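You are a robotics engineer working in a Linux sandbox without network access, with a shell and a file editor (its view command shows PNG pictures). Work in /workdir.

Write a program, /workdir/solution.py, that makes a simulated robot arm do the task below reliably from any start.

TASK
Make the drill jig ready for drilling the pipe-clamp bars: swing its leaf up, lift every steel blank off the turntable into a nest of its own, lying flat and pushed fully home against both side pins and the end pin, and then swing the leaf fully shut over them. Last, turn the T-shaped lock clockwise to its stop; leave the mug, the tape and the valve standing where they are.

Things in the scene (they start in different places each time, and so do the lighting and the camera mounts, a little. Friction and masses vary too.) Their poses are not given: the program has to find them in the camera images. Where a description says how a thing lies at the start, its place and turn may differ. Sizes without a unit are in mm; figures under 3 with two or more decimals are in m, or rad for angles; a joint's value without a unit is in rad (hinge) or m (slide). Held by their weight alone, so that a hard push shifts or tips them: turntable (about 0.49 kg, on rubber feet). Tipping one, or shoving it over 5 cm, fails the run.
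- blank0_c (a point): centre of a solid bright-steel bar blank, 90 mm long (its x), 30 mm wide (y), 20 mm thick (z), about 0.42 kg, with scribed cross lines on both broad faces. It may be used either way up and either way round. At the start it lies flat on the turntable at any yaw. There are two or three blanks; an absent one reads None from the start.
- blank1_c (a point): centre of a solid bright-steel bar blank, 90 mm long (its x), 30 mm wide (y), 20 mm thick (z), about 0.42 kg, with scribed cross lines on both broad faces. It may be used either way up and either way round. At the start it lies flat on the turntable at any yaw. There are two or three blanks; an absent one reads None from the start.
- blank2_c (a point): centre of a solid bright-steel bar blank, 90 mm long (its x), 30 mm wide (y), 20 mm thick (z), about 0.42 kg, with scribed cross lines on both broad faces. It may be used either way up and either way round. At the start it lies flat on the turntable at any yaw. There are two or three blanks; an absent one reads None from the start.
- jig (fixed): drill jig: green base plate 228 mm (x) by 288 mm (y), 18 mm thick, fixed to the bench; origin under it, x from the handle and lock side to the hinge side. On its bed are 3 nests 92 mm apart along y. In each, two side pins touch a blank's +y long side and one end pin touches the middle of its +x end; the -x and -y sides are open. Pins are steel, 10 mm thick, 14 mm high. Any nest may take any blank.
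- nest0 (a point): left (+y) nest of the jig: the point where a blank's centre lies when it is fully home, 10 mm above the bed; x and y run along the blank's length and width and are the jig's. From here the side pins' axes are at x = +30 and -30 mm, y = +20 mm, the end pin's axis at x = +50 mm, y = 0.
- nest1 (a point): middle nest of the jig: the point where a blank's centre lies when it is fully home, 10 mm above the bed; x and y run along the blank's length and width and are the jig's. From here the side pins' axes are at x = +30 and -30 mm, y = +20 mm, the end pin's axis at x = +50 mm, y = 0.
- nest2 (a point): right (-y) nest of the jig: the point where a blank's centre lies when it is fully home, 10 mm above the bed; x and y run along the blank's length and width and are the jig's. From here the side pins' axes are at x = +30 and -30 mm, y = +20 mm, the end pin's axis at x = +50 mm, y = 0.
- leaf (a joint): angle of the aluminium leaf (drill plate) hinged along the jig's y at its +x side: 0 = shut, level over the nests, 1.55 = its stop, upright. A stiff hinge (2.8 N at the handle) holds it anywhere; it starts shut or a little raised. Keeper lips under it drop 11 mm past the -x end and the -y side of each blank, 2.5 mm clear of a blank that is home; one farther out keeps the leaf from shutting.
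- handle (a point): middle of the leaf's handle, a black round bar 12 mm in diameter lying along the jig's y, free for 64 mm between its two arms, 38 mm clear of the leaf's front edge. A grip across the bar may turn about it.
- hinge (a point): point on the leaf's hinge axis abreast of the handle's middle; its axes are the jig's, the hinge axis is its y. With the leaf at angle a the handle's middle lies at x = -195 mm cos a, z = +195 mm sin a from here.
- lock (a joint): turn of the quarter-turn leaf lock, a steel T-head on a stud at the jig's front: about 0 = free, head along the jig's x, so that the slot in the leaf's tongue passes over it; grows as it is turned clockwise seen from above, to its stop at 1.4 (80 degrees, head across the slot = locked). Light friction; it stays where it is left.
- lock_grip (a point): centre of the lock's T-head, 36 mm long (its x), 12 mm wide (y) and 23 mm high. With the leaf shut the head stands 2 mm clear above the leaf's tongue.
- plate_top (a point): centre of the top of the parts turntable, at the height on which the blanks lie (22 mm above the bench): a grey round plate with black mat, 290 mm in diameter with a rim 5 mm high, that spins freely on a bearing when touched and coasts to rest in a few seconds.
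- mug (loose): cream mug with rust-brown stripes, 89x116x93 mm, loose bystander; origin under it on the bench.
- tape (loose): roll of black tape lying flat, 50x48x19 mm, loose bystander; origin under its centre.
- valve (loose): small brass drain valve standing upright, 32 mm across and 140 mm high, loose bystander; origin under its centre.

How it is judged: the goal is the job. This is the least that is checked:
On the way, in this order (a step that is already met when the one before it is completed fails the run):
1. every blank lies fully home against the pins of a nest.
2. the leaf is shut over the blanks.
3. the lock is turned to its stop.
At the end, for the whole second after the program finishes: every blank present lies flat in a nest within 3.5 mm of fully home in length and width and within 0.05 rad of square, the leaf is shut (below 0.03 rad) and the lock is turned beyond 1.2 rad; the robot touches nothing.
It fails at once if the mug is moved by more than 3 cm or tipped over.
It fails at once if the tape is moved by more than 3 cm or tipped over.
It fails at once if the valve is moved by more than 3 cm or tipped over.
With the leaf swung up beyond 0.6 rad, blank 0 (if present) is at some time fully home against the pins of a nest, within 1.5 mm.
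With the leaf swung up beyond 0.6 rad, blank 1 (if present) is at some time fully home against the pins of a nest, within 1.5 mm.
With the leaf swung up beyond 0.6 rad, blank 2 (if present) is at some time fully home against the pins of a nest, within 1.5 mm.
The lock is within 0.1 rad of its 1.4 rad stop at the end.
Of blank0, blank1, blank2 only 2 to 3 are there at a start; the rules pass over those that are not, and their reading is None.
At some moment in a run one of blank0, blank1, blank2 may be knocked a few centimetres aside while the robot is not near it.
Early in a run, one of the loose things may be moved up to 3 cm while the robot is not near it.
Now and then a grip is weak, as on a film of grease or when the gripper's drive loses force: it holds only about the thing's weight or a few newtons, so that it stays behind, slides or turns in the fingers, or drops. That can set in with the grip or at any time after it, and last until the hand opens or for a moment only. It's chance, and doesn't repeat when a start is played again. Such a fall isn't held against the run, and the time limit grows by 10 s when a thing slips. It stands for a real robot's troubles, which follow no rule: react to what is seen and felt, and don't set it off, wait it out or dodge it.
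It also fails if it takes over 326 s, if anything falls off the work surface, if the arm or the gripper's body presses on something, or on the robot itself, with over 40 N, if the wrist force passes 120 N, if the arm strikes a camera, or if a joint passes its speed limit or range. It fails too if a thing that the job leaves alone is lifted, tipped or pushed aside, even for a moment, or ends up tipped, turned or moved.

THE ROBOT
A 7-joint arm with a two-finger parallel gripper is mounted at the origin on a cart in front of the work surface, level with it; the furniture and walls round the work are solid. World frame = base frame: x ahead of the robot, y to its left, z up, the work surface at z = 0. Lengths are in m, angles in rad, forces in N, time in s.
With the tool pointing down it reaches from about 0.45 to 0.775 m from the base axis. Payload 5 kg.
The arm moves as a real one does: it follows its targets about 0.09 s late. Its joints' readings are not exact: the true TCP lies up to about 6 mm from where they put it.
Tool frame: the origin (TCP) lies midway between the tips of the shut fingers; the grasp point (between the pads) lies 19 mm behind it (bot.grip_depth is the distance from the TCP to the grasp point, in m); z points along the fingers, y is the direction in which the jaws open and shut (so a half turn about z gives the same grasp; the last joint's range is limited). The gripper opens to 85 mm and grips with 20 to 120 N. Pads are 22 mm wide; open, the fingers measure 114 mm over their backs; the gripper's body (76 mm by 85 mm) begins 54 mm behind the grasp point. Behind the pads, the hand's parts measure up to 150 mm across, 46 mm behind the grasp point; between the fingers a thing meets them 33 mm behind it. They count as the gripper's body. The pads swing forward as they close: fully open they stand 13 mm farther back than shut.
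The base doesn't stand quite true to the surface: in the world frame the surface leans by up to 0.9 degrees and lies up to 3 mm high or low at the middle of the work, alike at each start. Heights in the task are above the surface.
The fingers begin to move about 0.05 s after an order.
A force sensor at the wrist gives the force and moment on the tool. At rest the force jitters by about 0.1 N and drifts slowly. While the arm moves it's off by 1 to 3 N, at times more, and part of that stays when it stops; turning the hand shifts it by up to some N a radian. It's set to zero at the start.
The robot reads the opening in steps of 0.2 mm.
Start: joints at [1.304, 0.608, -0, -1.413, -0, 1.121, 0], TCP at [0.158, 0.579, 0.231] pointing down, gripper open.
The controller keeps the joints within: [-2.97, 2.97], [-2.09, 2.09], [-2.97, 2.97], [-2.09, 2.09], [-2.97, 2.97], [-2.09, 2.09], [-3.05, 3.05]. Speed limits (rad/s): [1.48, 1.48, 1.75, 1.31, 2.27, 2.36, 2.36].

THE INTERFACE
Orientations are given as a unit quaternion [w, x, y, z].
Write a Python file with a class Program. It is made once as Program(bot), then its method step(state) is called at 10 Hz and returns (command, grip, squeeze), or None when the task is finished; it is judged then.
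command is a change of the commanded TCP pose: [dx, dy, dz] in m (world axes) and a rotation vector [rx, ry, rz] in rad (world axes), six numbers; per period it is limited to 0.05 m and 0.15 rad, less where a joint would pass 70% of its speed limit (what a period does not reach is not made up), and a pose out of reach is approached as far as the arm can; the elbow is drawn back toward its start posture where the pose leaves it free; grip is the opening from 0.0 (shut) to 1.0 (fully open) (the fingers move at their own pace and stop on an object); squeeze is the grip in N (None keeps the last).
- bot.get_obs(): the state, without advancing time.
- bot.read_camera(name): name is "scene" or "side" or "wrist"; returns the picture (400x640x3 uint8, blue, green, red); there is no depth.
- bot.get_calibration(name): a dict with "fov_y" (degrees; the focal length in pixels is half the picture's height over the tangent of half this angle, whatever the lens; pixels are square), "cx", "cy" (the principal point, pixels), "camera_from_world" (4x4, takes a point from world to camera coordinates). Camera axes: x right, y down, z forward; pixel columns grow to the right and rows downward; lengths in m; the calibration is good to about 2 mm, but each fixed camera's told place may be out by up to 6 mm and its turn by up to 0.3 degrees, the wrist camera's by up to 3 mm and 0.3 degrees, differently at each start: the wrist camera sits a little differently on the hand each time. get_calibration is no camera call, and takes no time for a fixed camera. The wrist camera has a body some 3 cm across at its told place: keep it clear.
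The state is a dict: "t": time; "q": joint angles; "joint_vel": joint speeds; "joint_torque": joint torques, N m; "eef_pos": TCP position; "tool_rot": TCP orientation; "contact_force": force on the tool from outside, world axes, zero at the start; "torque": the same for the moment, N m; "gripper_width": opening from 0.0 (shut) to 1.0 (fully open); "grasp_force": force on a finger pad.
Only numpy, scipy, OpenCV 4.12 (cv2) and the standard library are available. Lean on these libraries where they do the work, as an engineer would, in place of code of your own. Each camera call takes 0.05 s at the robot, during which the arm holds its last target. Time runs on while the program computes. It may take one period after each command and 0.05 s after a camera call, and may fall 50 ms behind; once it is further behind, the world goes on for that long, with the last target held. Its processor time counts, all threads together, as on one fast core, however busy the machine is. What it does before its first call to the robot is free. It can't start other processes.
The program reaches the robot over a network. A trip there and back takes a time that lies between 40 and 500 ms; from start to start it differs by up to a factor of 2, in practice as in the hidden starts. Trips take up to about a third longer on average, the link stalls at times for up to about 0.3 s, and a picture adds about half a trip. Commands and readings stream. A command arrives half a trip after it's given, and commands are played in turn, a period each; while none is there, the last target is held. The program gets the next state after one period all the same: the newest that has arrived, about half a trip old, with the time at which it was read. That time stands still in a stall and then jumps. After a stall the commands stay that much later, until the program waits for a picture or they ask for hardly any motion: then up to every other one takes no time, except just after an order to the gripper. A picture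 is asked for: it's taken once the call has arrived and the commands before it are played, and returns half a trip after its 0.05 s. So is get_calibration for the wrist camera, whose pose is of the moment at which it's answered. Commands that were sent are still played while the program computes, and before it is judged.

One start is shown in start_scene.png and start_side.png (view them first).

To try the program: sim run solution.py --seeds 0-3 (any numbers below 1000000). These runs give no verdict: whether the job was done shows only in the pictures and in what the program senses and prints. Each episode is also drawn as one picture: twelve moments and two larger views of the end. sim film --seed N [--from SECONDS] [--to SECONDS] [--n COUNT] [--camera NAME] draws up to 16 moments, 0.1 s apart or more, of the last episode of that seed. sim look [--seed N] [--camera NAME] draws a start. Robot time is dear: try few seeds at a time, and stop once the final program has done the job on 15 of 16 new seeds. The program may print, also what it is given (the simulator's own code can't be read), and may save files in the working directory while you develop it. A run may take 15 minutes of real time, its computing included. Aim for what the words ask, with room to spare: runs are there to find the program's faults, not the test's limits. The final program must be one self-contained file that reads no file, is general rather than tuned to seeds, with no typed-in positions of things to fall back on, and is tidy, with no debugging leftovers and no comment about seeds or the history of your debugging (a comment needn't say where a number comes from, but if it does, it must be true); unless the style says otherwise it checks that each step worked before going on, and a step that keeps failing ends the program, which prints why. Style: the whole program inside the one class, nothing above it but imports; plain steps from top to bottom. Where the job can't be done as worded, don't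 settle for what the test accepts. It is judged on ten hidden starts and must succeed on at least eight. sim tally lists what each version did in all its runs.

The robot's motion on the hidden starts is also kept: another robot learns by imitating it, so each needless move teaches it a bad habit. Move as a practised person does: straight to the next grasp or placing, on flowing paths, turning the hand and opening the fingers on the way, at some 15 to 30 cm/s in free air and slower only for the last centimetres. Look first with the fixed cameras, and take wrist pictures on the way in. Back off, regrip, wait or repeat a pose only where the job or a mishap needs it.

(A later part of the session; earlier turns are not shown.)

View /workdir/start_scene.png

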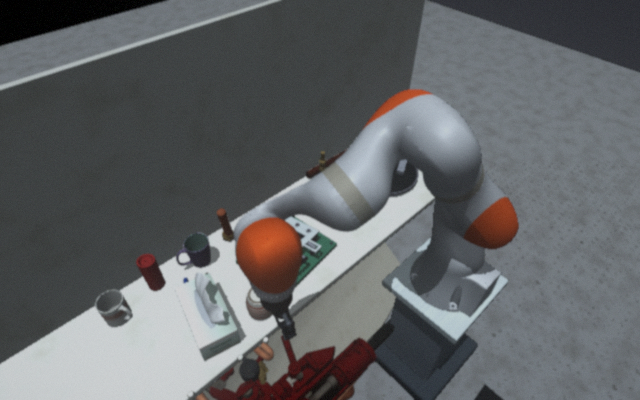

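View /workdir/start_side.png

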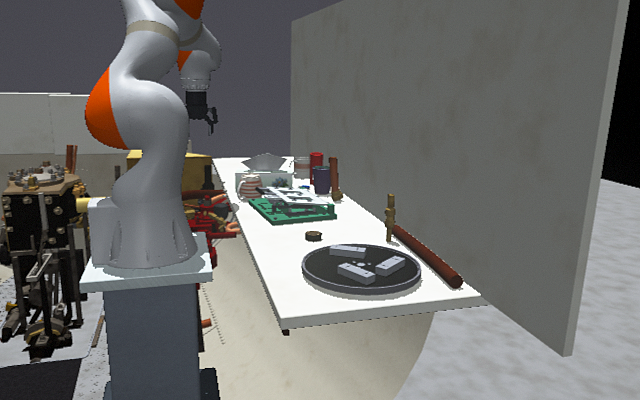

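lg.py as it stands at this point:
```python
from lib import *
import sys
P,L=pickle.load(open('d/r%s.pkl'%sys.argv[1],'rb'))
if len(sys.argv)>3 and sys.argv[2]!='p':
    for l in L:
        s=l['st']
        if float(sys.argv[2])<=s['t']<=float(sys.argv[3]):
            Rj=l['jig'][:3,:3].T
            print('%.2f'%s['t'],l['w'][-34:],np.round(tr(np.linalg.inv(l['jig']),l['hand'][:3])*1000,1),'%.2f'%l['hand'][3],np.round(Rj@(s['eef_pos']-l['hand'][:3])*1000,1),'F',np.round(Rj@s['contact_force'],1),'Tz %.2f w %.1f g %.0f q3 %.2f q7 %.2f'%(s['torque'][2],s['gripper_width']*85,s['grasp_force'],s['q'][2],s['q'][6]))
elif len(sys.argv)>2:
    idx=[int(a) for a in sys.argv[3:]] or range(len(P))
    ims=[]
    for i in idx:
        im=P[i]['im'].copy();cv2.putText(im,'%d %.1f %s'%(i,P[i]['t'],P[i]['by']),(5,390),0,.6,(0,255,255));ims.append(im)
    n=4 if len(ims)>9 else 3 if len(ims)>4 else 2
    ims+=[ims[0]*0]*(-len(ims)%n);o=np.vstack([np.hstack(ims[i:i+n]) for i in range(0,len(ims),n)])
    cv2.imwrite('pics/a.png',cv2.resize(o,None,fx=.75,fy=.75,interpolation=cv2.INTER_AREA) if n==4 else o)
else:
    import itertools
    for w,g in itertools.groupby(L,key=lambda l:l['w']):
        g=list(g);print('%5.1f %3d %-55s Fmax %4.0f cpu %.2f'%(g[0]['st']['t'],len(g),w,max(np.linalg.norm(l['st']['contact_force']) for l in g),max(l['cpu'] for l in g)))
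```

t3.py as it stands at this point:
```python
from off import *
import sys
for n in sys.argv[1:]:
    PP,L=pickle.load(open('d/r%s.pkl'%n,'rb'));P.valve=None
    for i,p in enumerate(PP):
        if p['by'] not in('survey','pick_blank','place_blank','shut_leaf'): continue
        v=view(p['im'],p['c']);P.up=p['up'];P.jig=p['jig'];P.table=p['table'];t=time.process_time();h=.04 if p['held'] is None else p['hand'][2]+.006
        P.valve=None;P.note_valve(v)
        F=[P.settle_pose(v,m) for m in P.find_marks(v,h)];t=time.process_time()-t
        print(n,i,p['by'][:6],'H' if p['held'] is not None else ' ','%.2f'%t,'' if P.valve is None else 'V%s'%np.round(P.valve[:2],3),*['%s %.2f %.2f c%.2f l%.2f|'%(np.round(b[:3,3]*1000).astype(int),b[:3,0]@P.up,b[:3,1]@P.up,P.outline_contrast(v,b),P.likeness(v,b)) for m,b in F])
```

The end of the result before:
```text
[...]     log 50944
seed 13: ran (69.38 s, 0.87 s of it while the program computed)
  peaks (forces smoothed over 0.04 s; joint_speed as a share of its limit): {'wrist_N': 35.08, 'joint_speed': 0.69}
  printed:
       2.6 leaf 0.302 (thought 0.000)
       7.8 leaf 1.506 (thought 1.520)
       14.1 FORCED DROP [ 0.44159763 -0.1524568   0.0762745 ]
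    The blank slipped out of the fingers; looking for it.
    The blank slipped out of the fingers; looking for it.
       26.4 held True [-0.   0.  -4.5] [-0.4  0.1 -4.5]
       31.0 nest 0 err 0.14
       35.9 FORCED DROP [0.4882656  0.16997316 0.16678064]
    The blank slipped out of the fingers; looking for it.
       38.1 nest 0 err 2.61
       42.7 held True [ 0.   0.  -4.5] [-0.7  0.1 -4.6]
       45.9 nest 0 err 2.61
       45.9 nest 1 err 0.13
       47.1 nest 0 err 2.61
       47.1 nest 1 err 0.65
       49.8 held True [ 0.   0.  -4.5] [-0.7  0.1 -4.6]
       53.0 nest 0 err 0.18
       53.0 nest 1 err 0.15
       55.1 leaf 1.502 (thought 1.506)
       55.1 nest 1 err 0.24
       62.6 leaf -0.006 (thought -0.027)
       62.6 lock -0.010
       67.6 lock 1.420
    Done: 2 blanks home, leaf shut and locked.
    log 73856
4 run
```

```bash
cd /workdir; python3 lg.py 91256 p; cp pics/a.png pics/b.png; python3 lg.py 37056 p 4 6 7 8 9 11 12 16 17 18 19 20 21 22 23 24; cp pics/a.png pics/c.png; python3 lg.py 73856 p; python3 t3.py 37056 | cut -c1-200; for n in 37056 50944 73856; do echo $n; python3 lg.py $n | awk '$5>22'; done; python3 lg.py 73856 59.5 62; python3 lg.py 73856 28.5 30.2
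```

View /workdir/pics/b.png

View /workdir/pics/c.png

View /workdir/pics/a.png

```text
37056 4 survey   0.05  [522 224  35] 0.00 -0.00 c1.00 l1.00| [395 256  36] -0.00 0.00 c1.00 l1.00| [499 319  36] 0.00 -0.00 c1.00 l1.00|
37056 5 pick_b   0.01  [524 224  36] -0.00 0.00 c1.00 l1.00| [398 256  37] -0.00 -0.00 c1.00 l1.00|
37056 6 survey   0.03  [338 -38  12] -0.00 -0.00 c0.92 l1.00|
37056 7 pick_b   0.01  [333 -37  10] -0.00 0.00 c0.92 l1.00|
37056 8 place_ H 0.11  [ 464 -287   57] -0.00 -0.00 c0.67 l0.78|
37056 9 place_   0.01  [ 466 -293   26] 0.00 0.00 c0.96 l0.83|
37056 10 pick_b   0.01  [ 467 -293   27] -0.00 -0.00 c1.00 l0.82|
37056 11 place_ H 0.11  [ 473 -279   42] 0.00 0.00 c0.77 l0.93|
37056 12 place_   0.01  [ 467 -290   27] -0.00 0.00 c0.97 l0.84|
37056 13 pick_b   0.01  [ 468 -290   26] -0.00 -0.00 c1.00 l0.83|
37056 14 place_ H 0.10  [ 473 -279   46] 0.00 -0.00 c0.75 l0.89|
37056 15 place_   0.01  [ 478 -276   27] 0.00 0.00 c0.96 l0.89|
37056 16 pick_b   0.01  [393 264  35] -0.00 0.00 c1.00 l1.00| [554 321  35] -0.00 0.00 c0.87 l0.98|
37056 17 survey   0.12  [401  -8  12] -0.00 -0.00 c0.93 l1.00| [ 477 -275   24] -0.00 -0.00 c0.88 l0.89|
37056 18 pick_b   0.01  [553 320  37] 0.00 0.00 c1.00 l1.00|
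37056 19 place_ H 0.12  [ 478 -276   26] 0.00 0.00 c0.80 l0.90| [ 490 -189   47] -0.00 0.00 c0.77 l0.88|
37056 20 place_   0.02  [ 477 -276   26] 0.00 0.00 c0.89 l0.89| [ 495 -185   27] -0.00 -0.00 c0.99 l0.85|
37056 21 pick_b   0.01  [400  -8  10] -0.00 0.00 c0.92 l0.98|
37056 22 place_ H 0.13  [ 477 -276   25] -0.00 0.00 c0.44 l0.62|
37056 23 place_   0.02  [ 502 -109   28] -0.00 -0.00 c0.97 l1.00| [ 477 -276   26] 0.00 -0.00 c0.93 l0.88| [ 495 -185   27] -0.00 0.00 c0.96 l0.86|
37056 24 pick_b   0.01  [ 496 -111   28] -0.00 -0.00 c1.00 l1.00| [ 489 -188   28] 0.00 -0.00 c0.95 l0.88|
37056 25 place_ H 0.02  [508 -98  47] -0.00 -0.00 c0.88 l0.84| [ 495 -186   27] 0.00 0.00 c0.89 l0.77|
37056 26 place_   0.02  [513 -95  28] 0.00 -0.00 c0.87 l1.00| [ 477 -275   26] -0.00 0.00 c0.89 l0.89| [ 495 -185   27] -0.00 0.00 c0.96 l0.85|
37056 27 shut_l   0.04  [509 -93  29] 0.00 -0.00 c0.98 l0.98| [ 473 -273   28] 0.00 -0.00 c0.93 l0.89| [ 491 -183   28] -0.00 -0.00 c0.99 l0.86|
37056 28 shut_l   0.01 
37056
  5.9   4 open_leaf/swing_leaf/grip/hold                          Fmax   35 cpu 0.00
  6.3  22 open_leaf/swing_leaf                                    Fmax   27 cpu 0.00
 85.0   3 shut_leaf/swing_leaf/release/hold                       Fmax   51 cpu 0.00
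 92.2   1                                                         Fmax    1 cpu 0.03
50944
  4.6  24 open_leaf/swing_leaf                                    Fmax   25 cpu 0.00
 73.0   4 shut_leaf/swing_leaf/release/hold                       Fmax   51 cpu 0.00
 80.7   1                                                         Fmax    1 cpu 0.04
73856
 60.4   3 shut_leaf/swing_leaf/release/hold                       Fmax   38 cpu 0.00
 67.6   1                                                         Fmax    1 cpu 0.03
59.57 shut_leaf/swing_leaf [-100.    44.5   27.7] 1.47 [0.1 0.1 1.5] F [-0.4 -0.4  2.4] Tz 0.01 w 11.0 g 26 q3 -0.03 q7 -0.92
59.66 shut_leaf/swing_leaf [-100.    44.4   27.2] 1.47 [0.1 0.1 1.5] F [-0.5 -0.6  2.3] Tz 0.05 w 11.0 g 26 q3 -0.03 q7 -0.91
59.77 shut_leaf/swing_leaf [-100.    44.4   26.6] 1.47 [0.1 0.1 1.4] F [-0.3 -0.6  2.3] Tz 0.04 w 11.0 g 26 q3 -0.03 q7 -0.91
59.87 shut_leaf/swing_leaf [-100.    44.4   26. ] 1.47 [0.1 0.1 1.5] F [-0.2 -0.7  2.6] Tz 0.06 w 11.0 g 26 q3 -0.03 q7 -0.91
59.97 shut_leaf/swing_leaf [-100.    44.4   25.4] 1.47 [0.1 0.1 1.5] F [-0.  -0.3  2.4] Tz 0.04 w 11.0 g 26 q3 -0.03 q7 -0.91
60.07 shut_leaf/swing_leaf [-100.    44.4   24.8] 1.47 [0.1 0.1 1.5] F [-0.5 -0.3  2.5] Tz 0.04 w 11.0 g 26 q3 -0.02 q7 -0.91
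60.17 shut_leaf/swing_leaf [-100.    44.4   24.2] 1.47 [0.1 0.1 1.5] F [0.  0.  2.8] Tz 0.02 w 11.0 g 26 q3 -0.02 q7 -0.91
60.26 shut_leaf/swing_leaf [-100.    44.4   23.6] 1.47 [0.  0.1 1.5] F [-0.1 -0.1  2.4] Tz 0.04 w 11.0 g 26 q3 -0.02 q7 -0.91
60.37 shut_leaf/swing_leaf/release/hold [-100.    44.4   23.6] 1.47 [0.  0.1 1.1] F [-3.8 -2.6 21.2] Tz 0.06 w 11.0 g 28 q3 -0.02 q7 -0.91
60.47 shut_leaf/swing_leaf/release/hold [-100.    44.4   23.6] 1.47 [0.1 0.1 0.8] F [-7.5 -5.  36.9] Tz 0.04 w 11.0 g 30 q3 -0.02 q7 -0.91
60.57 shut_leaf/swing_leaf/release/hold [-100.    44.4   23.6] 1.47 [0.  0.1 0.2] F [-0.   0.1 -0.3] Tz -0.01 w 21.8 g 0 q3 -0.02 q7 -0.91
60.67 shut_leaf/travel/follow [-100.    44.4   27.5] 1.47 [ 0.  -0.  -3.8] F [0.1 0.  0.3] Tz -0.01 w 36.5 g 0 q3 -0.02 q7 -0.91
60.77 shut_leaf/travel/follow [-100.1   44.5   41.4] 1.46 [  0.1  -0.1 -17.7] F [ 0.1  0.2 -0.3] Tz 0.02 w 38.0 g 0 q3 -0.02 q7 -0.90
60.77 shut_leaf/travel/follow [-100.9   44.    65.3] 1.45 [  0.8   0.3 -41.6] F [ 0.5 -0.  -0.6] Tz 0.00 w 38.0 g 0 q3 -0.02 q7 -0.90
60.96 shut_leaf/travel/follow [-102.9   42.    92.9] 1.41 [  2.9   2.3 -65. ] F [ 0.4 -0.1 -3. ] Tz -0.01 w 38.0 g 0 q3 -0.02 q7 -0.90
61.07 shut_leaf/travel/follow [-107.7   36.8  119.4] 1.31 [  7.4   7.5 -79.8] F [ 0.1  0.3 -3.6] Tz 0.01 w 38.0 g 0 q3 -0.02 q7 -0.90
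61.17 shut_leaf/travel/follow [-114.3   29.3  132.4] 1.18 [ 13.4  14.7 -71.2] F [ 1.1  0.6 -0.3] Tz 0.01 w 38.0 g 0 q3 -0.02 q7 -0.89
61.27 shut_leaf/travel/follow [-120.8   21.6  134.7] 1.04 [ 18.2  20.6 -47. ] F [0.9 1.3 0.8] Tz 0.03 w 38.0 g 0 q3 -0.03 q7 -0.85
61.37 shut_leaf/travel/follow [-125.2   13.8  134.9] 0.91 [ 18.5  23.9 -21.2] F [0.9 1.9 5. ] Tz 0.01 w 38.0 g 0 q3 -0.06 q7 -0.78
61.47 shut_leaf/travel/follow [-126.7    6.   135. ] 0.77 [13.9 24.7 -5.8] F [-0.4 -0.1  2.6] Tz -0.01 w 38.0 g 0 q3 -0.09 q7 -0.68
61.57 shut_leaf/travel/follow [-125.3   -1.7  135.1] 0.64 [ 6.  24.8 -1. ] F [-0.4  0.1  1.1] Tz 0.00 w 38.0 g 0 q3 -0.12 q7 -0.56
61.67 shut_leaf/travel/follow [-121.    -9.5  135.2] 0.51 [-3.1 24.8 -0.4] F [-0.3 -0.3  0.8] Tz 0.01 w 38.0 g 0 q3 -0.15 q7 -0.45
61.77 shut_leaf/travel/follow [-113.8  -17.2  135.3] 0.37 [-12.4  24.7  -0.4] F [-0.3  0.   0.1] Tz 0.00 w 38.0 g 0 q3 -0.17 q7 -0.35
61.87 shut_leaf/travel/follow [-103.9  -25.   135.5] 0.24 [-21.5  24.7  -0.4] F [ 0.6  0.9 -0.7] Tz 0.02 w 38.0 g 0 q3 -0.20 q7 -0.24
61.97 shut_leaf/travel/follow [-93.4 -32.7 135.6] 0.10 [-28.2  24.8  -0.4] F [-0.7 -0.2  1. ] Tz -0.01 w 38.0 g 0 q3 -0.23 q7 -0.14
28.56 load_blanks/place_blank/seat [  2.6 -90.8  24.8] 3.04 [-1.  -0.6 -0.1] F [-2.3 -9.3  0.3] Tz -0.01 w 29.0 g 35 q3 0.12 q7 -2.67
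28.67 load_blanks/place_blank/seat [  2.9 -90.9  24.8] 3.04 [-0.9 -0.6 -0.1] F [-1.9 -8.5  0.5] Tz 0.01 w 29.0 g 35 q3 0.12 q7 -2.67
28.77 load_blanks/place_blank/seat [  3.1 -90.9  24.8] 3.04 [-0.9 -0.6 -0. ] F [-2.  -8.2  0.4] Tz -0.00 w 29.0 g 35 q3 0.11 q7 -2.68
28.87 load_blanks/place_blank/seat [  3.4 -90.8  24.8] 3.04 [-0.9 -0.6 -0. ] F [-1.8 -7.5  0.4] Tz -0.01 w 29.0 g 35 q3 0.11 q7 -2.68
28.97 load_blanks/place_blank/seat [  3.7 -90.8  24.8] 3.04 [-0.9 -0.7 -0. ] F [-1.6 -7.4  0.4] Tz -0.01 w 29.0 g 35 q3 0.11 q7 -2.68
29.06 load_blanks/place_blank/seat [  3.9 -90.8  24.8] 3.04 [-1.  -0.7 -0. ] F [-1.8 -7.7  0.4] Tz -0.04 w 29.0 g 35 q3 0.10 q7 -2.69
29.17 load_blanks/place_blank/seat [  4.2 -90.8  24.8] 3.04 [-0.9 -0.7 -0. ] F [-1.6 -7.8  0.7] Tz -0.02 w 29.0 g 35 q3 0.10 q7 -2.69
29.27 load_blanks/place_blank/seat [  4.5 -90.8  24.8] 3.04 [-0.9 -0.7 -0. ] F [-1.7 -8.   0.4] Tz -0.04 w 29.0 g 35 q3 0.10 q7 -2.69
29.37 load_blanks/place_blank/seat [  3.8 -91.4  24.4] 3.04 [-0.  -0.   0.4] F [-1.5 -8.2  0.2] Tz -0.01 w 29.0 g 35 q3 0.09 q7 -2.69
29.47 load_blanks/place_blank/seat/hold [  3.8 -91.4  24.4] 3.04 [0.3 0.  0.4] F [-1.9 -7.7  0.4] Tz -0.01 w 29.0 g 35 q3 0.09 q7 -2.70
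29.57 ad_blanks/place_blank/release/hold [  3.8 -91.4  24.4] 3.04 [ 0.4 -0.   0.3] F [ 0.4 -5.   3.2] Tz -0.00 w 29.0 g 35 q3 0.09 q7 -2.70
29.67 ad_blanks/place_blank/release/hold [  3.8 -91.4  24.4] 3.04 [ 0.3 -0.1  0.2] F [ 2.  -2.4  2.8] Tz -0.02 w 29.0 g 35 q3 0.08 q7 -2.70
29.77 ad_blanks/place_blank/release/hold [  3.8 -91.4  24.4] 3.04 [ 0.2 -0.   0.2] F [ 0.7  0.  -0.2] Tz -0.01 w 34.9 g 0 q3 0.08 q7 -2.71
29.87 load_blanks/place_blank/follow [  3.8 -91.3  28. ] 3.04 [ 0.2 -0.  -3.5] F [ 0.9 -0.3 -0.3] Tz 0.00 w 45.9 g 0 q3 0.08 q7 -2.71
29.97 load_blanks/place_blank/follow [  3.8 -90.6  41.3] 3.04 [  0.1  -0.8 -16.7] F [ 0.8  0.2 -0.3] Tz 0.00 w 45.9 g 0 q3 0.08 q7 -2.71
30.07 load_blanks/place_blank/follow [  4.4 -87.2  63.8] 3.04 [ -0.5  -4.2 -38.1] F [ 0.5 -0.5 -0.6] Tz -0.02 w 45.9 g 0 q3 0.07 q7 -2.71
30.16 load_blanks/place_blank/follow [  5.6 -79.8  89.2] 3.04 [ -1.9 -11.4 -58.1] F [ 0.6 -0.3 -2.4] Tz -0.00 w 45.9 g 0 q3 0.07 q7 -2.71
```

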